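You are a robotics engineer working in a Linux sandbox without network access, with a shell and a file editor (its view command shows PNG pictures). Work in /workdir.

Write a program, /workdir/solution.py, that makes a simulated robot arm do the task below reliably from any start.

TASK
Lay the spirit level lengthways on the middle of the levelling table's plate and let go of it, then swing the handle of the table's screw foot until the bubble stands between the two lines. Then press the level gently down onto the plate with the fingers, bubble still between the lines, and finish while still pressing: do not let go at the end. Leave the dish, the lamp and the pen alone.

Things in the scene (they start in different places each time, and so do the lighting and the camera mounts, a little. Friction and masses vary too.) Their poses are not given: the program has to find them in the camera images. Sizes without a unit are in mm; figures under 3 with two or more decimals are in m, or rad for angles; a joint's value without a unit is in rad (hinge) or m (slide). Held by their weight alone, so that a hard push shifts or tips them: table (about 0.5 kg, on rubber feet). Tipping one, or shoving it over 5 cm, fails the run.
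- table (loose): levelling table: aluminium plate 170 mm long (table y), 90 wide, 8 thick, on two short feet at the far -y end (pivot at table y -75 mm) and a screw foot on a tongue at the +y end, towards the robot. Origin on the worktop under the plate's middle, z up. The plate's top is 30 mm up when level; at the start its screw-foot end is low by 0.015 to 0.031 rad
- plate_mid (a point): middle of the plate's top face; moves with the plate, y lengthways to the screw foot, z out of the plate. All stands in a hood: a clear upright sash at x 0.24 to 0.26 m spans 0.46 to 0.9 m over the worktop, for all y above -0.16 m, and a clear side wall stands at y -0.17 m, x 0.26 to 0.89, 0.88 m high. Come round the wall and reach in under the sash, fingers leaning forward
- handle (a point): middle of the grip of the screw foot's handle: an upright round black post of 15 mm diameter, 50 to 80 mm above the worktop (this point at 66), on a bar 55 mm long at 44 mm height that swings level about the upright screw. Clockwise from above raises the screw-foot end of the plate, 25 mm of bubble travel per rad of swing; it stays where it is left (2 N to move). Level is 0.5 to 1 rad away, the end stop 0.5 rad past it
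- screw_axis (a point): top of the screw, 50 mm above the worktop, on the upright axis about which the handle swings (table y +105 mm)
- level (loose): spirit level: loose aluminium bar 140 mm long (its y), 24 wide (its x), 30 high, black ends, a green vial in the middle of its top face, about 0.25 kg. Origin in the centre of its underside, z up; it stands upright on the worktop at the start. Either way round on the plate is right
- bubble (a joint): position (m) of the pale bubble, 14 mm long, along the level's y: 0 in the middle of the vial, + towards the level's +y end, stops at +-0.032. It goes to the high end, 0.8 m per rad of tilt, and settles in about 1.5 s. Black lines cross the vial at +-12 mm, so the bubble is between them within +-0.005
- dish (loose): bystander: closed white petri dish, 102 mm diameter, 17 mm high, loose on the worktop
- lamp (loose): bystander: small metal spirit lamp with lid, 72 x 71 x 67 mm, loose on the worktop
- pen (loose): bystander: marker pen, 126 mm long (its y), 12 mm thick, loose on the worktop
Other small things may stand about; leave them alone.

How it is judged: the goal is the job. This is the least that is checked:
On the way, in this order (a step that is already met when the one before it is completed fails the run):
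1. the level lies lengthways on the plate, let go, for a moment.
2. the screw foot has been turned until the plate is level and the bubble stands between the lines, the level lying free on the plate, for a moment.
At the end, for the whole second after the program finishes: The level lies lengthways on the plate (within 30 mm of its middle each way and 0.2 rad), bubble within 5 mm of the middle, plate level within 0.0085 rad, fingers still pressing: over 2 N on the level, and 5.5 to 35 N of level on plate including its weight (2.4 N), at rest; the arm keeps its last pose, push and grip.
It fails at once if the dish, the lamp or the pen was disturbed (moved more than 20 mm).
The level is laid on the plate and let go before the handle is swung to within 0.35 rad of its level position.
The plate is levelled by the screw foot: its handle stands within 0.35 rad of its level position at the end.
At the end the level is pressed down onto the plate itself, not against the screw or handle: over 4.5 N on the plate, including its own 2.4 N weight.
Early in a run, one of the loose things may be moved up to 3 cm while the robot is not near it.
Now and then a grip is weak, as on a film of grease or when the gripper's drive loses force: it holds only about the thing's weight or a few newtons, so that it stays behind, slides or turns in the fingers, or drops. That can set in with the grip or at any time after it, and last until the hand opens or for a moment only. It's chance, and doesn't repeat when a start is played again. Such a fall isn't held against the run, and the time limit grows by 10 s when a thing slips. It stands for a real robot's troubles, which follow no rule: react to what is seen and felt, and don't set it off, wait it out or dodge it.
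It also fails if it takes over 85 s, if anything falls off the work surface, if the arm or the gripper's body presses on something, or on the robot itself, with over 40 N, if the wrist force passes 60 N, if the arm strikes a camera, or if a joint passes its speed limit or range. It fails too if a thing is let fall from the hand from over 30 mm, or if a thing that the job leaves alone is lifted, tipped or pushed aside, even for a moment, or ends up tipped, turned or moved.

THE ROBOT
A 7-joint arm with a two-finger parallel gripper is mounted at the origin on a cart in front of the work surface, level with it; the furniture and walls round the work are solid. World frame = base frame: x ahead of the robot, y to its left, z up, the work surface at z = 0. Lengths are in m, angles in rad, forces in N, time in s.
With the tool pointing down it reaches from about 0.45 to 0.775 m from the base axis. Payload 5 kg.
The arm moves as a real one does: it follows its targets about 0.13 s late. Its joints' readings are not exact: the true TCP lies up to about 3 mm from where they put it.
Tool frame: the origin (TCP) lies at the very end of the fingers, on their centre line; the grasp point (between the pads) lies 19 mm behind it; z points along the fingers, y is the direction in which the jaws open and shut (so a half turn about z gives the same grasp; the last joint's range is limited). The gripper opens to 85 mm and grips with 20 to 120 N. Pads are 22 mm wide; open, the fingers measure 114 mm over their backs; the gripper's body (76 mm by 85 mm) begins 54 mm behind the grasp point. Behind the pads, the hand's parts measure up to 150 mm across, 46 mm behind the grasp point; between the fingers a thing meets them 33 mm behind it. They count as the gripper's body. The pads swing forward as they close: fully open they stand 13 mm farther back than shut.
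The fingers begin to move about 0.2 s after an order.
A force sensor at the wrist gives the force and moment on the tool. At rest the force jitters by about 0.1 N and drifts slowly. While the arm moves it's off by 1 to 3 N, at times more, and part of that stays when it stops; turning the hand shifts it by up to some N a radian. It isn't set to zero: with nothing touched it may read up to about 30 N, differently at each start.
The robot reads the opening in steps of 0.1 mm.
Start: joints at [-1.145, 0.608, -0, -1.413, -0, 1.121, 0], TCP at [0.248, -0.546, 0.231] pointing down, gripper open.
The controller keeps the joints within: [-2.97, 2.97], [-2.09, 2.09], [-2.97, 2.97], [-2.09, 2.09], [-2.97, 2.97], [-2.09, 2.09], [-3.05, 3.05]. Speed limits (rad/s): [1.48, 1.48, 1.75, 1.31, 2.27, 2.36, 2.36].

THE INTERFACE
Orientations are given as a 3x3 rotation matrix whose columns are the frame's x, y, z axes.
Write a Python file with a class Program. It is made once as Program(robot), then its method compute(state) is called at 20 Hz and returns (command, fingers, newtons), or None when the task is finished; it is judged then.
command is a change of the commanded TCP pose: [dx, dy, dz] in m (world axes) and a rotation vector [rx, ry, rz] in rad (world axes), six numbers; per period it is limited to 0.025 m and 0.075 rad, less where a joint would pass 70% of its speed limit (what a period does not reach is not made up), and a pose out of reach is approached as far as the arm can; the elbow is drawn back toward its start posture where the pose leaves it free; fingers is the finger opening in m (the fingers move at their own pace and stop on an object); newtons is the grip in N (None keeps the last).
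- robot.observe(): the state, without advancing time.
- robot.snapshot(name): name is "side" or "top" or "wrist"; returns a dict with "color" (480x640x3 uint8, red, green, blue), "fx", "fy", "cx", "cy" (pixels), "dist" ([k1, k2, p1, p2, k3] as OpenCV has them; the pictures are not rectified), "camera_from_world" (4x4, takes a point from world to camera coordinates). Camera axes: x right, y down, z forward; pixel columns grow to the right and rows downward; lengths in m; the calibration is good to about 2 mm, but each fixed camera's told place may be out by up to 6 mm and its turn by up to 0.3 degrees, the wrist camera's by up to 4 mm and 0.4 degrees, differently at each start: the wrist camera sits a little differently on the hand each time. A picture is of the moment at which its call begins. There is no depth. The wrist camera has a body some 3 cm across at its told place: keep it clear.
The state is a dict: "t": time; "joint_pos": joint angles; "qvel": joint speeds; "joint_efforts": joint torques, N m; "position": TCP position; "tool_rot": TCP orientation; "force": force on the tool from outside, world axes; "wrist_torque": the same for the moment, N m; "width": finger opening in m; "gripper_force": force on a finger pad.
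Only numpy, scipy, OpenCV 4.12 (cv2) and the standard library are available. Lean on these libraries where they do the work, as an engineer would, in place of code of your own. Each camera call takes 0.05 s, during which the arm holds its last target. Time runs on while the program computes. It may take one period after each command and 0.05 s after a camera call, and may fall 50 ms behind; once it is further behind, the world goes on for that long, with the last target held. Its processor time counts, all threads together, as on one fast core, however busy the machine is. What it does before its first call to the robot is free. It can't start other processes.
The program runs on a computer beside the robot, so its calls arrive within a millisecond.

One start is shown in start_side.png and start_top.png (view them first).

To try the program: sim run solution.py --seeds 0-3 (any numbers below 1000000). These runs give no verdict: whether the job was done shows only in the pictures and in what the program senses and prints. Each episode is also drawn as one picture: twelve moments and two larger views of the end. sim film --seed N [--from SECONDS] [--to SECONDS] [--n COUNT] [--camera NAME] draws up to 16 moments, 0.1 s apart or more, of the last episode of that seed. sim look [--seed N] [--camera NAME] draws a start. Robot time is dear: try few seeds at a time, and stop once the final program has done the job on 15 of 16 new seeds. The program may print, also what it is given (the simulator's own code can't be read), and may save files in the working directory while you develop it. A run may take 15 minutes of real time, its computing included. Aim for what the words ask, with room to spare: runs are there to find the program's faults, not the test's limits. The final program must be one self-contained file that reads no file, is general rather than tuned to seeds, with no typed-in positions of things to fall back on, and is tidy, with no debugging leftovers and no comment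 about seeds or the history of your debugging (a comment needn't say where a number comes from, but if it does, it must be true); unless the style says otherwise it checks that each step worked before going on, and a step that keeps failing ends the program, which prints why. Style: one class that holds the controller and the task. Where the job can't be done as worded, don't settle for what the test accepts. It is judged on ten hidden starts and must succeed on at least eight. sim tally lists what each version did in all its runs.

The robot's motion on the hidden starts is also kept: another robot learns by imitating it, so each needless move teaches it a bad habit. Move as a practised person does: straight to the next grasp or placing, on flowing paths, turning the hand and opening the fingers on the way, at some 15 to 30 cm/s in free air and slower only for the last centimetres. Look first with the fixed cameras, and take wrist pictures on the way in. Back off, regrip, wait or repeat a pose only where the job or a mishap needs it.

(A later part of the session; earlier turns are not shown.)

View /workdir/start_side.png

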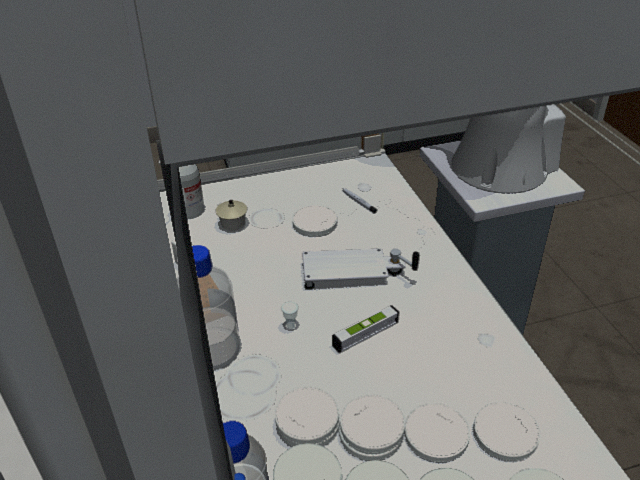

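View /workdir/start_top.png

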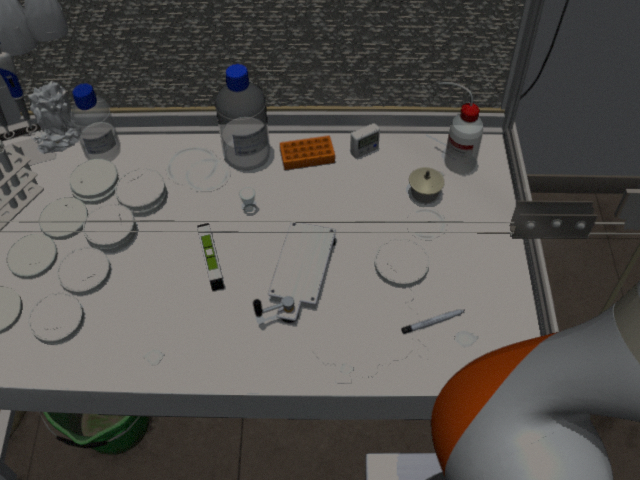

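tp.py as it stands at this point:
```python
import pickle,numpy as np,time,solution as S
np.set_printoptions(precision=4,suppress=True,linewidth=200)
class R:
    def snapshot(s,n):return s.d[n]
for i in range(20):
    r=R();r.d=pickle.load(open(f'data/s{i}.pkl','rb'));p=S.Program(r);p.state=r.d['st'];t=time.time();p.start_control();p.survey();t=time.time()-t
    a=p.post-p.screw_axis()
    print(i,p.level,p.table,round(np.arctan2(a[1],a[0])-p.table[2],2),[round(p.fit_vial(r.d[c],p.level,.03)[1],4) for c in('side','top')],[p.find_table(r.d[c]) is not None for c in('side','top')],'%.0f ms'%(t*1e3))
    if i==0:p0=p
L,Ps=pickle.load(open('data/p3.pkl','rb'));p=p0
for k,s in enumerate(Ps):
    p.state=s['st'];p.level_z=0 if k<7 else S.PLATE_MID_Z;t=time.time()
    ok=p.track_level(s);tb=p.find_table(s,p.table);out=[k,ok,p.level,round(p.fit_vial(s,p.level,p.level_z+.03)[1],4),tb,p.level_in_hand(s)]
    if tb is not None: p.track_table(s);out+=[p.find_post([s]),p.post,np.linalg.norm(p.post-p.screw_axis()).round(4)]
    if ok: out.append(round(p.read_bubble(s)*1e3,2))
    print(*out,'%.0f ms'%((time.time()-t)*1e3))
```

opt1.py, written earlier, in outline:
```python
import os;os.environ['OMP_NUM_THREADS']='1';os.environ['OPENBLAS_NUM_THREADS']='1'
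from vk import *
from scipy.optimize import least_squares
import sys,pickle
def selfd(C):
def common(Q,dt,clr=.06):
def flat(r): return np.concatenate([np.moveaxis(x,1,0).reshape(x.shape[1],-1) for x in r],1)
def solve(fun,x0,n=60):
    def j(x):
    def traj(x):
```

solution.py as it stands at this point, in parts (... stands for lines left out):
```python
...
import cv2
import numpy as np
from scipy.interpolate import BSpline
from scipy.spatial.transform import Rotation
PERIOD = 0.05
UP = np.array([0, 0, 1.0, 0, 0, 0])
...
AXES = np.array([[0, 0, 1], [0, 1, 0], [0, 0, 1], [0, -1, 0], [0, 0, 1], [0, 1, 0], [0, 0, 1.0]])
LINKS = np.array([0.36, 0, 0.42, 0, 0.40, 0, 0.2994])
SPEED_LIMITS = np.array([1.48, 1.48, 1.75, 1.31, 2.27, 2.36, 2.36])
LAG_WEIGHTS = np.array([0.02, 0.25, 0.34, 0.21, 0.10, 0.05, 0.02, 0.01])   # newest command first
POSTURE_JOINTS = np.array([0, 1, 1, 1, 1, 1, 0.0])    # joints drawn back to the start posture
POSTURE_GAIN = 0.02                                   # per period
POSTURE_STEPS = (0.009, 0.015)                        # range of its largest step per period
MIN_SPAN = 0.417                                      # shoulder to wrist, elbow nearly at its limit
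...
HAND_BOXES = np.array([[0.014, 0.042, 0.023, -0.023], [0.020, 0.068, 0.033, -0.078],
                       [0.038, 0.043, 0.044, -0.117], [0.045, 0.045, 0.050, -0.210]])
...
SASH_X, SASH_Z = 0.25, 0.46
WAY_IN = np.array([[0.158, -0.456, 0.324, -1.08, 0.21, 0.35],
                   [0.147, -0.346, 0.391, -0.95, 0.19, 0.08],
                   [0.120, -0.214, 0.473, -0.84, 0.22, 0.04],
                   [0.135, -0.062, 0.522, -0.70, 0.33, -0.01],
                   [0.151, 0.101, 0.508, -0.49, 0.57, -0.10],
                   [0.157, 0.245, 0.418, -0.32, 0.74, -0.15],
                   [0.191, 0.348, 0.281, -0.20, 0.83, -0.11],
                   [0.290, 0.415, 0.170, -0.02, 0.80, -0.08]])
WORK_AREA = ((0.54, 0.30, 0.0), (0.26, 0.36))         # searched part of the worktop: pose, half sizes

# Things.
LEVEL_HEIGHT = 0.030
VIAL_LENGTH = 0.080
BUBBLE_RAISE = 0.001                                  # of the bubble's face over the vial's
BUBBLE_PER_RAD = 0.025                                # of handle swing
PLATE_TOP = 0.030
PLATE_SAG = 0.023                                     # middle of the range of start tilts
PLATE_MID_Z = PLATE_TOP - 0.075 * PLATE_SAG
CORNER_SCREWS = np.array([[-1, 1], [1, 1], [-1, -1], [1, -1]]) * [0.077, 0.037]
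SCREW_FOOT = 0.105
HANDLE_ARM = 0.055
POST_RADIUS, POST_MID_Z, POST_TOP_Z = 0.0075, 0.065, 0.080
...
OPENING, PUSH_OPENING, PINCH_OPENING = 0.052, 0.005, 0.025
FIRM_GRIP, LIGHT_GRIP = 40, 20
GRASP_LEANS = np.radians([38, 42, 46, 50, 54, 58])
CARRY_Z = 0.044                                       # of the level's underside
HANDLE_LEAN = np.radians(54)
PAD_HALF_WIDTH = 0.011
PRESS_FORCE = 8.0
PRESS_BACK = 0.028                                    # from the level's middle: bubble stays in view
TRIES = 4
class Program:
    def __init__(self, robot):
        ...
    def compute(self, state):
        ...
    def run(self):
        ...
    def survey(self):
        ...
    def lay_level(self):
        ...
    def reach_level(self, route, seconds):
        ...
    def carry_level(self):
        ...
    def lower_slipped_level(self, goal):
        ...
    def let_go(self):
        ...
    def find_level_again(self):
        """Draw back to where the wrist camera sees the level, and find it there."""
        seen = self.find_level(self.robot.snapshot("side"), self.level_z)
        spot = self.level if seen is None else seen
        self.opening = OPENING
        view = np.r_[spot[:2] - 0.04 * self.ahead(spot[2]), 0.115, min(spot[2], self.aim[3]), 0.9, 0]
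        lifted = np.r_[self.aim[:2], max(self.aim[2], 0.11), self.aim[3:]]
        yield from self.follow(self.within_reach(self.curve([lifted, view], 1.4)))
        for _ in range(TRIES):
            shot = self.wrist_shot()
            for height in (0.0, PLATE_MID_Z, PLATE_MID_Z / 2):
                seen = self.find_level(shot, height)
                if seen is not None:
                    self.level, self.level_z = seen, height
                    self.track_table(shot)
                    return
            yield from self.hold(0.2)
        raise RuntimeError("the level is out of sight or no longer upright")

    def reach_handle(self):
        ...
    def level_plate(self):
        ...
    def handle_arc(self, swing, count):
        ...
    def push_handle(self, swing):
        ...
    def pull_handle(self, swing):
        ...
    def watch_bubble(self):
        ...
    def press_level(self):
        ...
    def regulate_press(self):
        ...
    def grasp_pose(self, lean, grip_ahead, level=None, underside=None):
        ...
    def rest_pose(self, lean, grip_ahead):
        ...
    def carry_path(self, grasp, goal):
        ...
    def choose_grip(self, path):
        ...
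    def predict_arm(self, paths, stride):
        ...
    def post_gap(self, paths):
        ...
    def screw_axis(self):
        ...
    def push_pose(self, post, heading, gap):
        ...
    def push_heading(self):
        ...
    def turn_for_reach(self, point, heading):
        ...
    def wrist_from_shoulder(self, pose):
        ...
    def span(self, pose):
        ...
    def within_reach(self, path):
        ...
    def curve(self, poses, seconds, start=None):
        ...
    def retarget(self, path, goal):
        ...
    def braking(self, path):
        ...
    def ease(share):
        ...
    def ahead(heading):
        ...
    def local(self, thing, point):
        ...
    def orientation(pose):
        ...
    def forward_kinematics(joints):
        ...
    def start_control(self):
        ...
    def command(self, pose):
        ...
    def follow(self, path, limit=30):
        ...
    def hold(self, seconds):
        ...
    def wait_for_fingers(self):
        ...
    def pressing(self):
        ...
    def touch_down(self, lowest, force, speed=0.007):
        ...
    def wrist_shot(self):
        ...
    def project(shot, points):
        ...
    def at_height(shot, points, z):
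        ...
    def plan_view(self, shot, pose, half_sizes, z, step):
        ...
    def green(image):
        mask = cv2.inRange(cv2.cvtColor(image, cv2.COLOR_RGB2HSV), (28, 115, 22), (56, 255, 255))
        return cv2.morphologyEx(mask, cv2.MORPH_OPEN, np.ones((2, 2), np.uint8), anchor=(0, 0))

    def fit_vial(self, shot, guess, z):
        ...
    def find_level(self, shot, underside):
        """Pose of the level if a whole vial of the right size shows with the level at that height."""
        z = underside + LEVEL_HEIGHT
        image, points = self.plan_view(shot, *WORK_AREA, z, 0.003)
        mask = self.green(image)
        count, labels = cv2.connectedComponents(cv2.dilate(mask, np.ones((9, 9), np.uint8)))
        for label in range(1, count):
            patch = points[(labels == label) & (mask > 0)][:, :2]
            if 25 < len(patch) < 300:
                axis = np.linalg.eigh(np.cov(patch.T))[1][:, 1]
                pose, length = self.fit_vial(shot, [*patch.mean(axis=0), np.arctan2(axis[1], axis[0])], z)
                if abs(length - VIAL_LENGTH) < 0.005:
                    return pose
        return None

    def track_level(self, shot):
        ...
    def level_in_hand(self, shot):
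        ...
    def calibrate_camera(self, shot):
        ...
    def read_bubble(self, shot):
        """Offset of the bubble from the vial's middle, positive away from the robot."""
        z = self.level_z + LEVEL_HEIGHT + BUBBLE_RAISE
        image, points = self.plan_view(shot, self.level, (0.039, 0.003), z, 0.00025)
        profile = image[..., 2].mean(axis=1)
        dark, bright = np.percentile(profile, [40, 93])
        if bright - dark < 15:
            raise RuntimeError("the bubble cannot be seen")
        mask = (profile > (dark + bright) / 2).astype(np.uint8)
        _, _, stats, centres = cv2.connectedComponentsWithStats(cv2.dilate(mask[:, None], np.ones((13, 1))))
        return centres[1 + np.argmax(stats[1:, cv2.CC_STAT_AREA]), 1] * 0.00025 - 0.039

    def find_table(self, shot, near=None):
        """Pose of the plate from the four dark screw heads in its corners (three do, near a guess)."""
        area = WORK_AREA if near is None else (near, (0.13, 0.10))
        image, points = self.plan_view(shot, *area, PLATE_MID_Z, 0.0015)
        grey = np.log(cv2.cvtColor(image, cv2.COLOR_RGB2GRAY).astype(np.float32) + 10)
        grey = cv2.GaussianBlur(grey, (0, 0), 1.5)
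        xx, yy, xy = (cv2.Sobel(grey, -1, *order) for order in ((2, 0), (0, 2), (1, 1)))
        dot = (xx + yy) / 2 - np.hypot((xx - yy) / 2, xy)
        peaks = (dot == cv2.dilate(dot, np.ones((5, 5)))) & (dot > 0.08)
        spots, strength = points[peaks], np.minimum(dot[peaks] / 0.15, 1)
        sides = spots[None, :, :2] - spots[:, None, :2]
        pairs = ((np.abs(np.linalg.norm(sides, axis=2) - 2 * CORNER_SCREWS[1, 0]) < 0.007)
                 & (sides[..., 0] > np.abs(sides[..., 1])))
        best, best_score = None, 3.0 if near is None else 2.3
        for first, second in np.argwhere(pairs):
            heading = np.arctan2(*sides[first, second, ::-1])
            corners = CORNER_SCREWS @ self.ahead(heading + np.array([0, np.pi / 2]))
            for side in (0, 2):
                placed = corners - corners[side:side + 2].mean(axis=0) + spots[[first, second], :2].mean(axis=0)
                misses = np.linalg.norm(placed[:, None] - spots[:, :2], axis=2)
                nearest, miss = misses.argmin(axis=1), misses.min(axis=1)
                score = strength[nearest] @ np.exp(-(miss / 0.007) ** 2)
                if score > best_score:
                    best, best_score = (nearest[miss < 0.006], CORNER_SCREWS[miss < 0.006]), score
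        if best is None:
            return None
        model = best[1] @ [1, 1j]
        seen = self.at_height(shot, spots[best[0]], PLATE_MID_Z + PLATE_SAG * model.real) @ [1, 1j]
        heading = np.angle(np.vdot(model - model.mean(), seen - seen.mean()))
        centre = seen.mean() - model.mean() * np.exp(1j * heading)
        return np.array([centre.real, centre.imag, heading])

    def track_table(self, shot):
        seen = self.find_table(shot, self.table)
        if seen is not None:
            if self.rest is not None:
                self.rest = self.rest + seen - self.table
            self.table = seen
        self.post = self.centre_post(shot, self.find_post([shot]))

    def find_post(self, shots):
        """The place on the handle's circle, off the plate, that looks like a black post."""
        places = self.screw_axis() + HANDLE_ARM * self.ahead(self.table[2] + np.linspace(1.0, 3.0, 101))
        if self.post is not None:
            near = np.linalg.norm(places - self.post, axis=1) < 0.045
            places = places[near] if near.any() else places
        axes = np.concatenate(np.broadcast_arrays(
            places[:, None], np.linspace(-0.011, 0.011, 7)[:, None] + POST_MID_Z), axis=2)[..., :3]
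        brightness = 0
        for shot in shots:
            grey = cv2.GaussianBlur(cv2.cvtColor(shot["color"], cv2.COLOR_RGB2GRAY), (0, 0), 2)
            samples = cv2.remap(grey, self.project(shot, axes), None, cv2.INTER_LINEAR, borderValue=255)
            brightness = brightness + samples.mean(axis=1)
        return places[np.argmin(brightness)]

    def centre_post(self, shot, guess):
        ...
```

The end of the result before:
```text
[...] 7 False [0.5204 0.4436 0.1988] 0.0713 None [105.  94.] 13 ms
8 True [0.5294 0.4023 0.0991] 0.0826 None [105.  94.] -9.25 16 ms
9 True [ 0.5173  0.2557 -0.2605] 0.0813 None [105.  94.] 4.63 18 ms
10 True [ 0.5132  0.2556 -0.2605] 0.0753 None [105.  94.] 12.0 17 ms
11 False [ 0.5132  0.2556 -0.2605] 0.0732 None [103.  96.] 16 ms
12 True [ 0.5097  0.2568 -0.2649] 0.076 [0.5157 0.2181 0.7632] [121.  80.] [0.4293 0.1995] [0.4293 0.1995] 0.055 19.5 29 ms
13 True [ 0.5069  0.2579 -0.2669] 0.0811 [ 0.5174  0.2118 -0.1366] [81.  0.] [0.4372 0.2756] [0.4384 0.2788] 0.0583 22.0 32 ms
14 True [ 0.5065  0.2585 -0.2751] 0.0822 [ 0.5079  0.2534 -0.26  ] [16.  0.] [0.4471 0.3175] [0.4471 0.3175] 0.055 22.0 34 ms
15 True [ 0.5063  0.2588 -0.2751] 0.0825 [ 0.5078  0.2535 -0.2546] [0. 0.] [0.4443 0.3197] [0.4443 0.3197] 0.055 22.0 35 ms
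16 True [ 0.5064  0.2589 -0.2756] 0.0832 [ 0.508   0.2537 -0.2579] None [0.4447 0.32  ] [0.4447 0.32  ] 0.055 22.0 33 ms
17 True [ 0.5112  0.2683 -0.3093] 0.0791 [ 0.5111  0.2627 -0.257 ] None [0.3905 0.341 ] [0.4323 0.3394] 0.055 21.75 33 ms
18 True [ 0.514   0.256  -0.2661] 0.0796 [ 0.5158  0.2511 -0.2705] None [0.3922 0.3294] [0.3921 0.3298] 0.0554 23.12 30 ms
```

```bash
cd /workdir; python3 - <<'E'
s=open('solution.py').read()
def rep(a,b):
    global s
    assert s.count(a)==1,a
    s=s.replace(a,b)
rep("BUBBLE_RAISE = 0.001                                  # of the bubble's face over the vial's\n","")
rep('''        z = self.level_z + LEVEL_HEIGHT + BUBBLE_RAISE
        image, points = self.plan_view(shot, self.level, (0.039, 0.003), z, 0.00025)
''','''        z = self.level_z + LEVEL_HEIGHT
        vial, length = self.fit_vial(shot, self.level, z)
        if abs(length - VIAL_LENGTH) > 0.008:
            raise RuntimeError("the vial is hidden")
        image, _ = self.plan_view(shot, vial, (0.039, 0.003), z, 0.00025)
''')
rep("return centres[1 + np.argmax(stats[1:, cv2.CC_STAT_AREA]), 1] * 0.00025 - 0.039","return (centres[1 + np.argmax(stats[1:, cv2.CC_STAT_AREA]), 1] * 0.00025 - 0.039) * VIAL_LENGTH / length")
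rep("if abs(length - VIAL_LENGTH) < 0.005:","if abs(length - VIAL_LENGTH) < 0.0065:")
rep('''        return np.array([centre.real, centre.imag, heading])
''','''        pose = np.array([centre.real, centre.imag, heading])
        return pose if len(model) == 4 or (np.abs(pose - near) < [0.012, 0.012, 0.08]).all() else None
''')
rep('''            if self.rest is not None:
                self.rest = self.rest + seen - self.table
            self.table = seen
        self.post = self.centre_post(shot, self.find_post([shot]))
''','''            if self.rest is not None:
                self.rest = self.rest + seen - self.table
            axes = self.ahead(seen[2] + np.array([0, np.pi / 2]))
            self.post, self.table = seen[:2] + self.local(self.table, self.post) @ axes, seen
        self.post = self.centre_post(shot, self.find_post([shot]))
''')
rep("axis=1) < 0.045\n","axis=1) < 0.015\n")
rep('''            for height in (0.0, PLATE_MID_Z, PLATE_MID_Z / 2):
                seen = self.find_level(shot, height)
                if seen is not None:
                    self.level, self.level_z = seen, height
                    self.track_table(shot)
                    return
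''','''            fits = [(abs(self.fit_vial(shot, seen, height + LEVEL_HEIGHT)[1] - VIAL_LENGTH), height, seen)
                    for height in (0.0, PLATE_MID_Z / 2, PLATE_MID_Z)
                    if (seen := self.find_level(shot, height)) is not None]
            if fits:
                _, self.level_z, self.level = min(fits)
                self.track_table(shot)
                return
''')
open('solution.py','w').write(s)
E
OMP_NUM_THREADS=1 python3 tp.py | tail -19
cat > mock.py <<'E'
from opt1 import *
import solution as S,time,io,contextlib
from multiprocessing import Pool
U=lambda h:np.array([np.cos(h),np.sin(h)])
def loc(t,p): return (p-t[:2])@np.array([U(t[2]),U(t[2]+np.pi/2)]).T
def handpts(w):
    P=[]
    for sy in(1,-1):
        for x in(-.011,0,.011):
            for z in np.linspace(0,-.04,5):
                for y in(w/2,w/2+.008+.008*(z<-.015)):P.append((x,sy*y,z))
        for x in(-.014,.014):
            for k in np.linspace(0,1,6):P.append((x,sy*((w/2+.03)*(1-k)+.062*k),-.05-.045*k))
    for z,r in((-.075,.04),(-.1,.04),(-.125,.04),(-.15,.04),(-.175,.045),(-.2,.052)):
        for a in np.arange(0,6.28,.35):P.append((r*np.cos(a),r*np.sin(a),z))
    return np.array(P)
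def one(seed):
    r=np.random.default_rng(seed)
    while 1:
        lv=r.uniform([.45,.42,0],[.535,.46,.35]);tb=r.uniform([.46,.24,-.29],[.545,.295,.06]);an=tb[2]+r.uniform(1.8,2.4)
        if WIDE:
            d=U(r.uniform(0,6.3))*.03
            if r.random()<.5:lv[:2]+=d
            else:tb[:2]+=d
        post=tb[:2]-.105*U(tb[2])+.055*U(an);e=np.abs(loc(lv,post))-[.07,.012]
        if np.linalg.norm(np.maximum(e,0))>.025 and loc(tb,lv[:2]-.07*U(lv[2]))[1]>.075:break
    b0=r.uniform(.012,.025);cap=r.uniform(.0095,.0145);W_=dict(phase='in',b=b0,lv=lv.copy(),lz=0,post=post.copy())
    class P(S.Program):
        def survey(s):s.level,s.table,s.post=lv.copy(),tb.copy(),post.copy()
        def wrist_shot(s):W_['skip']=1
        def track_level(s,shot):
            s.level=W_['lv'].copy();return True
        def track_table(s,shot):pass
        def level_in_hand(s,shot):return np.zeros(2)
        def calibrate_camera(s,shot):W_['phase']='carry'
        def read_bubble(s,shot):return W_['b']
        def let_go(s):
            W_['phase']='out';W_['lv']=s.rest.copy();W_['lz']=.029;yield from super().let_go()
        def push_handle(s,a):
            W_['phase']='push';yield from super().push_handle(a);W_['b']=0;W_['post']=s.post
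        def press_level(s):
            W_['phase']='press';yield from super().press_level()
        def regulate_press(s):
            W_['phase']='end';yield from s.hold(.6)
        def touch_down(s,*a,**k):
            yield from s.hold(.6);return True
        def pressing(s):return 8
    p=P(None);q=Q0.copy();H=[q]*8;t=0;w=.085;M={};ws=[.085]*4;tmax=0
    def note(k,v):M[k]=min(M.get(k,9),v)
    with contextlib.redirect_stdout(io.StringIO()):
      while 1:
        qm=S.LAG_WEIGHTS@np.array(H[:8]);F=frames(qm);pp,R=F[-1];t0=time.time()
        c=p.compute(dict(t=t,joint_pos=qm,position=pp,tool_rot=R,force=np.zeros(3),width=w));tmax=max(tmax,time.time()-t0)
        if c is None:break
        if W_.pop('skip',0):H.insert(0,q);t+=.05
        p0,R0=frames(q)[-1];qn=vstep(q,p0+c[0][:3],Rot.from_rotvec(c[0][3:]).as_matrix()@R0,cap=cap,lam=1e-4,its=3)
        sp=(abs(qn-q)*20/VM).max();note('-speed',-sp);q=q+(qn-q)*min(1,.7/max(sp,1e-9));note('lim',(LIM-abs(q)).min());q=np.clip(q,-LIM,LIM);H.insert(0,q);t+=.05
        ws.append(c[1]);w+=np.clip(ws[-4]-w,-.007,.007)
        ph=W_['phase']
        if ph in('in','carry'):w=max(w,.023)
        if t>.6:note('sash_'+ph,hood(spheres(F)).min())
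        Hp=pp+handpts(w)@R.T;d=np.linalg.norm(Hp[:,:2]-W_['post'],axis=1)-.0075
        if ph!='push':note('post_'+ph,np.maximum(d,Hp[:,2]-.08).min() if not(ph=='press' and np.linalg.norm(pp[:2]-W_['post'])<.02 and pp[2]<.066) else 9)
        if ph in('in','out','push') and w>.04 or ph=='push':
            L=np.c_[abs(loc(W_['lv'],Hp[:,:2]))-[.07,.012],Hp[:,2]-W_['lz']-.03];note('lev_'+ph,L.max(1).min())
        L=np.c_[abs(loc(tb,Hp[:,:2]))-[.085,.045],Hp[:,2]-.03];note('plate',L.max(1).min())
        if ph=='carry':
            h=p.aim[3];h=np.arctan2(R[1,2],R[0,2]);cc=np.r_[pp[:2]-p.grip_ahead*U(h),h];z=pp[2]-(p.grasp_pose(p.lean,0)[2])
            note('lev_post',np.linalg.norm(np.maximum(abs(loc(cc,post))-[.07,.012],0))-.0075)
            E=cc[:2]+np.linspace(-.07,.07,15)[:,None]*U(h)-.012*U(h+np.pi/2)
            if np.linalg.norm(cc[:2]-p.rest[:2])>.02:note('lev_plate',np.maximum((abs(loc(tb,E))-[.085,.045]).max(1).min(),z-.03))
    M.update({'-shift':-np.linalg.norm((p.rest-tb)[:2]),'lean':np.degrees(p.lean)/1e3,'f':p.grip_ahead,'t':t/1e3,'-cpu':-tmax})
    return M,lv,tb
WIDE=len(sys.argv)>2
if __name__=='__main__':
    with Pool(4) as po:R=po.map(one,range(int(sys.argv[1])))
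    for k in sorted(R[0][0]):
        v=np.array([r[0].get(k,9) for r in R])*1e3;i=v.argmin();print('%-12s'%k,np.percentile(v,[0,1,3,10,25,50,90,100]).round(0),i,R[i][1],R[i][2])
E
time python3 mock.py 200
```

```text
0 True [0.5169 0.4447 0.2019] 0.0784 [ 0.5068  0.2538 -0.2616] None [0.3825 0.331 ] [0.3838 0.3317] 0.0551 1.15 20 ms
1 True [0.5183 0.4444 0.1987] 0.0792 [ 0.5078  0.2532 -0.2536] None [0.387  0.3311] [0.3858 0.3315] 0.0557 1.01 19 ms
2 True [0.5196 0.4441 0.1982] 0.0799 [ 0.5093  0.253  -0.2558] [3. 0.] [0.3836 0.329 ] [0.3836 0.329 ] 0.055 1.0 21 ms
3 True [0.5204 0.4436 0.1988] 0.0804 None [74.  0.] 0.75 13 ms
4 False [0.5204 0.4436 0.1988] 0.0721 None [108.  94.] 10 ms
5 False [0.5204 0.4436 0.1988] 0.0723 None [105.  94.] 10 ms
6 False [0.5204 0.4436 0.1988] 0.0569 [ 0.5107  0.2632 -0.2648] None [0.3929 0.3432] [0.3929 0.3432] 0.055 17 ms
7 False [0.5204 0.4436 0.1988] 0.0713 None [105.  94.] 11 ms
8 True [0.5294 0.4023 0.0991] 0.0826 None [105.  94.] -7.63 18 ms
9 True [ 0.5173  0.2557 -0.2605] 0.0813 None [105.  94.] 5.78 19 ms
10 True [ 0.5132  0.2556 -0.2605] 0.0753 None [105.  94.] 14.33 18 ms
11 False [ 0.5132  0.2556 -0.2605] 0.0732 None [103.  96.] 14 ms
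12 True [ 0.5097  0.2568 -0.2649] 0.076 None [121.  80.] 21.57 18 ms
13 True [ 0.5069  0.2579 -0.2669] 0.0811 [ 0.5076  0.2533 -0.2563] [81.  0.] [0.4173 0.3338] [0.4031 0.3349] 0.055 23.43 27 ms
14 True [ 0.5065  0.2585 -0.2751] 0.0822 [ 0.5078  0.253  -0.2576] [16.  0.] [0.3823 0.3292] [0.3857 0.3309] 0.0551 23.36 23 ms
15 True [ 0.5063  0.2588 -0.2751] 0.0825 [ 0.5079  0.2539 -0.2522] [0. 0.] [0.382  0.3295] [0.3856 0.3311] 0.055 23.65 25 ms
16 True [ 0.5064  0.2589 -0.2756] 0.0832 [ 0.5076  0.2537 -0.2534] None [0.3817 0.3294] [0.3867 0.3307] 0.0542 23.68 23 ms
17 True [ 0.5112  0.2683 -0.3093] 0.0791 [ 0.5109  0.2623 -0.2665] None [0.3911 0.3418] [0.3923 0.3445] 0.0572 23.25 24 ms
18 True [ 0.514   0.256  -0.2661] 0.0796 [ 0.5157  0.2514 -0.2723] None [0.3913 0.3295] [0.392  0.3298] 0.055 25.0 22 ms
-cpu         [-105.  -99.  -89.  -71.  -63.  -59.  -57.  -55.] 39 [0.49 0.44 0.05] [ 0.49  0.27 -0.01]
-shift       [-8. -4. -3. -0. -0. -0.  0.  0.] 131 [0.5  0.44 0.19] [0.47 0.24 0.05]
-speed       [-2323. -2278. -2148. -1830. -1536.  -909.  -489.  -477.] 153 [0.53 0.44 0.04] [0.53 0.26 0.04]
f            [10. 10. 10. 10. 10. 10. 46. 46.] 1 [0.49 0.46 0.05] [ 0.54  0.26 -0.14]
lean         [38. 38. 38. 42. 42. 46. 46. 54.] 2 [0.47 0.43 0.28] [ 0.47  0.27 -0.04]
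lev_in       [ 0.  2.  2.  7.  7.  7. 10. 10.] 39 [0.49 0.44 0.05] [ 0.49  0.27 -0.01]
lev_out      [2. 3. 3. 8. 8. 8. 9. 9.] 39 [0.49 0.44 0.05] [ 0.49  0.27 -0.01]
lev_plate    [11. 11. 11. 11. 12. 12. 13. 14.] 141 [0.51 0.46 0.  ] [ 0.48  0.27 -0.08]
lev_post     [22. 26. 36. 41. 48. 56. 67. 77.] 103 [0.48 0.43 0.06] [ 0.53  0.29 -0.25]
lev_push     [23. 24. 26. 30. 33. 36. 48. 55.] 59 [0.5  0.45 0.04] [ 0.49  0.25 -0.23]
lim          [-5. -4. -3. -1.  3.  8. 63. 65.] 89 [0.5  0.45 0.26] [0.46 0.27 0.03]
plate        [ 7.  7.  7.  7.  7.  7.  9. 12.] 64 [0.53 0.44 0.02] [ 0.49  0.29 -0.26]
post_carry   [12. 13. 17. 20. 25. 31. 48. 63.] 149 [0.46 0.43 0.08] [ 0.52  0.27 -0.22]
post_end     [ 7.  8.  8. 11. 13. 14. 17. 23.] 11 [0.46 0.44 0.21] [0.46 0.25 0.03]
post_in      [12. 14. 17. 22. 30. 44. 75. 96.] 103 [0.48 0.43 0.06] [ 0.53  0.29 -0.25]
post_out     [10. 10. 11. 11. 11. 11. 11. 12.] 13 [0.52 0.45 0.28] [0.48 0.24 0.04]
post_press   [4. 4. 4. 4. 4. 4. 4. 5.] 13 [0.52 0.45 0.28] [0.48 0.24 0.04]
sash_carry   [ 28.  41.  47.  55.  70.  91. 105. 130.] 54 [0.47 0.44 0.03] [ 0.51  0.24 -0.13]
sash_end     [49. 49. 50. 53. 56. 61. 73. 78.] 82 [0.53 0.45 0.08] [0.54 0.26 0.04]
sash_in      [36. 36. 39. 44. 53. 54. 54. 54.] 125 [0.52 0.44 0.14] [ 0.48  0.25 -0.02]
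sash_out     [28. 38. 40. 57. 68. 78. 85. 94.] 103 [0.48 0.43 0.06] [ 0.53  0.29 -0.25]
sash_press   [33. 34. 36. 39. 45. 54. 66. 72.] 53 [0.45 0.45 0.12] [ 0.54  0.25 -0.06]
sash_push    [ 90. 100. 104. 109. 113. 122. 135. 136.] 165 [0.49 0.44 0.27] [ 0.54  0.29 -0.25]
t            [21. 21. 21. 21. 21. 21. 22. 22.] 5 [0.52 0.45 0.18] [ 0.48  0.24 -0.16]

real	0m31.031s
user	1m57.209s
sys	0m0.305s
```

```bash
cd /workdir; python3 - <<'E'
s=open('solution.py').read()
def rep(a,b):
    global s
    assert s.count(a)==1,a
    s=s.replace(a,b)
rep('''        mask = cv2.inRange(cv2.cvtColor(image, cv2.COLOR_RGB2HSV), (28, 115, 22), (56, 255, 255))
        return cv2.morphologyEx(mask, cv2.MORPH_OPEN, np.ones((2, 2), np.uint8), anchor=(0, 0))
''','''        mask = cv2.inRange(cv2.cvtColor(image, cv2.COLOR_RGB2HSV), (28, 115, 22), (56, 255, 255))
        return cv2.medianBlur(mask, 3)
''')
rep("(0.039, 0.003), z, 0.00025)","(0.039, 0.003), z + BUBBLE_RAISE, 0.00025)")
rep("BUBBLE_PER_RAD =","BUBBLE_RAISE = 0.0005                                 # of the bubble's face over the vial's\nBUBBLE_PER_RAD =")
open('solution.py','w').write(s)
s=open('mock.py').read()
s=s.replace("note('-speed',-sp)","note('-speed_'+W_['phase'],-sp)").replace("note('lim',","note('lim_'+W_['phase'],")
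s=s.replace("        ph=W_['phase']\n","        ph=W_['phase']\n        if VERB:print(round(t,2),ph,q,p.aim,round(sp,2),file=sys.stderr)\n").replace("WIDE=len(sys.argv)>2","WIDE='w' in sys.argv;VERB='v' in sys.argv\nif VERB:one(int(sys.argv[1]));sys.exit()")
open('mock.py','w').write(s)
E
OMP_NUM_THREADS=1 python3 tp.py | tail -19 | head -4; python3 mock.py 100 | grep -E "speed|lim"; python3 mock.py 153 v 2>&1 | awk 'NR>215 && NR%3==0'
```

```text
0 True [0.5167 0.4441 0.2019] 0.0786 [ 0.5068  0.2538 -0.2616] None [0.3825 0.331 ] [0.3838 0.3317] 0.0551 0.0 29 ms
1 True [0.5178 0.4438 0.1973] 0.0792 [ 0.5078  0.2532 -0.2536] None [0.387  0.3311] [0.3858 0.3315] 0.0557 0.0 29 ms
2 True [0.5192 0.4434 0.197 ] 0.0795 [ 0.5093  0.253  -0.2558] [4. 0.] [0.3836 0.329 ] [0.3836 0.329 ] 0.055 0.13 31 ms
3 True [0.5199 0.4429 0.1934] 0.0801 None [75.  0.] 0.25 20 ms
-speed_carry [-684. -485. -402. -361. -314. -242. -169. -114.] 12 [0.47 0.46 0.07] [ 0.48  0.26 -0.21]
-speed_end   [-53. -51. -49. -46. -40. -34. -26. -12.] 97 [0.51 0.44 0.18] [ 0.54  0.25 -0.03]
-speed_in    [-477. -477. -477. -477. -477. -477. -477. -477.] 8 [0.48 0.46 0.11] [ 0.53  0.29 -0.15]
-speed_out   [-2294. -2177. -2042. -1750. -1538.  -894.  -485.  -438.] 61 [0.48 0.45 0.23] [0.52 0.26 0.06]
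-speed_press [-428. -424. -402. -383. -351. -327. -268. -205.] 61 [0.48 0.45 0.23] [0.52 0.26 0.06]
-speed_push  [-148. -135. -128. -122. -117. -107.  -84.  -74.] 70 [0.48 0.45 0.11] [ 0.54  0.28 -0.13]
lim_carry    [  8.   9.  10.  15.  21.  44. 155. 212.] 89 [0.5  0.45 0.26] [0.46 0.27 0.03]
lim_end      [ 53.  55.  56.  58.  62.  67. 168. 237.] 39 [0.49 0.44 0.05] [ 0.49  0.27 -0.01]
lim_in       [65. 65. 65. 65. 65. 65. 65. 65.] 53 [0.45 0.45 0.12] [ 0.54  0.25 -0.06]
lim_out      [ -5.  -4.  -3.  -1.   3.   8.  59. 137.] 89 [0.5  0.45 0.26] [0.46 0.27 0.03]
lim_press    [ 39.  40.  44.  47.  52.  58. 122. 174.] 98 [0.53 0.45 0.03] [ 0.48  0.24 -0.17]
lim_push     [ 75.  77.  78.  84.  92. 106. 145. 281.] 96 [0.51 0.45 0.19] [ 0.5   0.27 -0.05]
11.2 carry [-1.44 -1.77  1.81 -2.07  2.42  0.7  -0.73] [0.54 0.26 0.05 0.04 0.9  0.  ] 0.01
11.4 carry [-1.44 -1.77  1.81 -2.07  2.42  0.7  -0.74] [0.54 0.26 0.05 0.04 0.9  0.  ] 0.01
11.55 carry [-1.44 -1.77  1.81 -2.07  2.42  0.7  -0.74] [0.54 0.26 0.05 0.04 0.9  0.  ] 0.0
11.7 carry [-1.44 -1.77  1.81 -2.07  2.42  0.7  -0.74] [0.54 0.26 0.05 0.04 0.9  0.  ] 0.0
11.85 carry [-1.44 -1.77  1.81 -2.07  2.42  0.7  -0.74] [0.54 0.26 0.05 0.04 0.9  0.  ] 0.0
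12.0 out [-1.44 -1.77  1.81 -2.07  2.42  0.7  -0.74] [0.54 0.26 0.05 0.04 0.9  0.  ] 0.0
12.15 out [-1.44 -1.77  1.81 -2.07  2.42  0.7  -0.74] [0.54 0.26 0.05 0.04 0.9  0.  ] 0.0
12.3 out [-1.44 -1.77  1.81 -2.07  2.42  0.7  -0.74] [0.54 0.26 0.05 0.04 0.9  0.  ] 0.0
12.45 out [-1.44 -1.77  1.81 -2.07  2.42  0.7  -0.74] [0.54 0.26 0.05 0.04 0.9  0.  ] 0.02
12.6 out [-1.44 -1.75  1.8  -2.08  2.4   0.69 -0.74] [0.54 0.26 0.05 0.04 0.9  0.  ] 0.11
12.75 out [-1.43 -1.71  1.79 -2.08  2.34  0.67 -0.72] [0.54 0.26 0.07 0.02 0.9  0.  ] 0.21
12.9 out [-1.41 -1.65  1.79 -2.08  2.25  0.61 -0.65] [ 0.54  0.27  0.08 -0.01  0.9   0.  ] 0.33
13.05 out [-1.37 -1.55  1.81 -2.08  2.08  0.5  -0.51] [ 0.52  0.27  0.1  -0.08  0.91  0.  ] 0.59
13.2 out [-1.32 -1.44  1.86 -2.08  1.84  0.35 -0.3 ] [ 0.49  0.28  0.11 -0.16  0.92  0.  ] 1.23
13.35 out [-1.29 -1.39  1.89 -2.08  1.61  0.3  -0.05] [ 0.45  0.29  0.12 -0.25  0.93  0.  ] 2.32
13.5 out [-1.23 -1.43  1.86 -2.08  1.42  0.34  0.19] [ 0.42  0.3   0.12 -0.32  0.93  0.  ] 1.87
13.65 out [-1.15 -1.51  1.8  -2.06  1.26  0.46  0.44] [ 0.4   0.31  0.12 -0.37  0.94  0.  ] 1.21
13.8 out [-1.05 -1.59  1.75 -2.04  1.13  0.61  0.69] [ 0.39  0.31  0.12 -0.39  0.94  0.  ] 0.71
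13.95 out [-0.99 -1.64  1.74 -2.01  1.05  0.69  0.85] [ 0.38  0.31  0.11 -0.4   0.94  0.  ] 0.33
14.15 out [-0.97 -1.65  1.76 -2.    1.02  0.7   0.92] [ 0.38  0.32  0.1  -0.4   0.94  0.  ] 0.16
14.3 out [-0.98 -1.65  1.8  -1.99  1.01  0.68  0.95] [ 0.38  0.32  0.08 -0.4   0.94  0.  ] 0.14
14.45 out [-0.99 -1.65  1.83 -1.98  0.99  0.65  0.98] [ 0.38  0.31  0.07 -0.4   0.94  0.  ] 0.12
14.6 out [-0.99 -1.65  1.85 -1.97  0.98  0.63  1.01] [ 0.38  0.31  0.06 -0.4   0.94  0.  ] 0.07
14.75 push [-1.   -1.63  1.87 -1.97  0.95  0.62  1.02] [ 0.38  0.31  0.06 -0.4   0.94  0.  ] 0.09
14.9 push [-1.02 -1.61  1.88 -1.97  0.93  0.59  1.03] [ 0.39  0.31  0.06 -0.4   0.94  0.  ] 0.11
15.05 push [-1.04 -1.59  1.89 -1.97  0.91  0.56  1.04] [ 0.39  0.31  0.06 -0.4   0.94  0.  ] 0.08
15.2 push [-1.06 -1.58  1.9  -1.96  0.88  0.55  1.05] [ 0.39  0.31  0.06 -0.4   0.94  0.  ] 0.08
15.35 push [-1.07 -1.56  1.91 -1.95  0.86  0.54  1.07] [ 0.4   0.31  0.06 -0.4   0.94  0.  ] 0.08
15.5 push [-1.09 -1.55  1.92 -1.94  0.83  0.53  1.08] [ 0.4   0.31  0.06 -0.4   0.94  0.  ] 0.08
15.65 push [-1.1  -1.54  1.93 -1.94  0.8   0.51  1.1 ] [ 0.41  0.32  0.06 -0.4   0.94  0.  ] 0.08
15.8 push [-1.12 -1.53  1.94 -1.93  0.78  0.5   1.12] [ 0.41  0.32  0.06 -0.4   0.94  0.  ] 0.08
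15.95 push [-1.14 -1.52  1.95 -1.92  0.75  0.49  1.13] [ 0.42  0.32  0.06 -0.4   0.94  0.  ] 0.08
16.1 push [-1.15 -1.5   1.96 -1.91  0.72  0.48  1.15] [ 0.42  0.32  0.06 -0.4   0.94  0.  ] 0.08
16.25 push [-1.17 -1.49  1.97 -1.91  0.7   0.47  1.16] [ 0.42  0.32  0.06 -0.4   0.94  0.  ] 0.07
16.4 push [-1.18 -1.48  1.97 -1.91  0.67  0.46  1.18] [ 0.43  0.32  0.06 -0.4   0.94  0.  ] 0.07
16.55 push [-1.19 -1.47  1.98 -1.9   0.65  0.45  1.2 ] [ 0.43  0.32  0.06 -0.4   0.94  0.  ] 0.07
16.7 push [-1.19 -1.46  1.99 -1.9   0.62  0.44  1.21] [ 0.43  0.32  0.06 -0.4   0.94  0.  ] 0.07
16.85 push [-1.2  -1.46  2.   -1.9   0.6   0.44  1.23] [ 0.43  0.32  0.06 -0.4   0.94  0.  ] 0.07
17.0 push [-1.2  -1.45  2.   -1.9   0.58  0.43  1.25] [ 0.43  0.32  0.06 -0.4   0.94  0.  ] 0.07
17.15 push [-1.2  -1.44  2.01 -1.9   0.56  0.43  1.27] [ 0.43  0.32  0.06 -0.4   0.94  0.  ] 0.06
17.3 push [-1.21 -1.43  2.02 -1.9   0.53  0.42  1.29] [ 0.43  0.32  0.06 -0.4   0.94  0.  ] 0.06
17.5 push [-1.21 -1.43  2.02 -1.9   0.51  0.42  1.3 ] [ 0.43  0.32  0.06 -0.4   0.94  0.  ] 0.06
17.7 press [-1.21 -1.42  2.03 -1.9   0.49  0.42  1.32] [ 0.43  0.32  0.06 -0.4   0.94  0.  ] 0.06
17.85 press [-1.21 -1.41  2.03 -1.91  0.47  0.42  1.33] [ 0.43  0.32  0.07 -0.4   0.94  0.  ] 0.07
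18.0 press [-1.2  -1.39  2.02 -1.91  0.45  0.43  1.35] [ 0.42  0.32  0.07 -0.4   0.94  0.  ] 0.09
18.15 press [-1.19 -1.37  2.01 -1.92  0.42  0.44  1.35] [ 0.42  0.32  0.08 -0.4   0.94  0.  ] 0.11
18.3 press [-1.19 -1.34  2.01 -1.93  0.4   0.44  1.35] [ 0.42  0.32  0.09 -0.39  0.94  0.  ] 0.12
18.45 press [-1.21 -1.31  2.01 -1.95  0.37  0.4   1.34] [ 0.43  0.31  0.1  -0.38  0.94  0.  ] 0.14
18.6 press [-1.25 -1.28  2.02 -1.98  0.34  0.33  1.3 ] [ 0.45  0.3   0.11 -0.35  0.94  0.  ] 0.26
18.75 press [-1.32 -1.24  2.04 -2.01  0.31  0.22  1.26] [ 0.47  0.29  0.11 -0.32  0.94  0.  ] 0.34
18.9 press [-1.4  -1.22  2.08 -2.03  0.28  0.11  1.23] [ 0.49  0.27  0.1  -0.28  0.94  0.  ] 0.33
19.05 press [-1.45 -1.22  2.11 -2.03  0.25  0.04  1.23] [ 0.5   0.26  0.09 -0.26  0.94  0.  ] 0.21
19.2 press [-1.48 -1.24  2.13 -2.03  0.24  0.    1.24] [ 0.51  0.26  0.08 -0.25  0.94  0.  ] 0.09
19.35 press [-1.49 -1.26  2.14 -2.02  0.23 -0.01  1.26] [ 0.51  0.26  0.08 -0.25  0.94  0.  ] 0.05
19.5 press [-1.49 -1.26  2.14 -2.02  0.22 -0.01  1.27] [ 0.51  0.26  0.07 -0.25  0.94  0.  ] 0.04
19.65 press [-1.49 -1.26  2.14 -2.02  0.21 -0.01  1.29] [ 0.51  0.26  0.07 -0.25  0.94  0.  ] 0.04
19.8 press [-1.49 -1.26  2.14 -2.02  0.19 -0.01  1.3 ] [ 0.51  0.26  0.07 -0.25  0.94  0.  ] 0.04
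19.95 press [-1.49 -1.26  2.14 -2.02  0.18 -0.01  1.31] [ 0.51  0.26  0.07 -0.25  0.94  0.  ] 0.03
20.1 end [-1.49 -1.26  2.14 -2.02  0.17 -0.01  1.32] [ 0.51  0.26  0.07 -0.25  0.94  0.  ] 0.03
20.25 end [-1.49 -1.26  2.14 -2.02  0.16 -0.01  1.33] [ 0.51  0.26  0.07 -0.25  0.94  0.  ] 0.03
20.4 end [-1.49 -1.26  2.14 -2.02  0.15 -0.01  1.34] [ 0.51  0.26  0.07 -0.25  0.94  0.  ] 0.03
20.55 end [-1.49 -1.26  2.14 -2.02  0.14 -0.01  1.35] [ 0.51  0.26  0.07 -0.25  0.94  0.  ] 0.03
20.7 end [-1.49 -1.26  2.14 -2.02  0.13 -0.01  1.36] [ 0.51  0.26  0.07 -0.25  0.94  0.  ] 0.02
20.85 end [-1.49 -1.26  2.14 -2.02  0.13 -0.01  1.37] [ 0.51  0.26  0.07 -0.25  0.94  0.  ] 0.02
21.0 end [-1.49 -1.26  2.14 -2.02  0.12 -0.01  1.38] [ 0.51  0.26  0.07 -0.25  0.94  0.  ] 0.02
21.15 end [-1.49 -1.26  2.14 -2.02  0.11 -0.01  1.38] [ 0.51  0.26  0.07 -0.25  0.94  0.  ] 0.02
21.35 end [-1.49 -1.26  2.14 -2.02  0.1  -0.01  1.39] [ 0.51  0.26  0.07 -0.25  0.94  0.  ] 0.02
```

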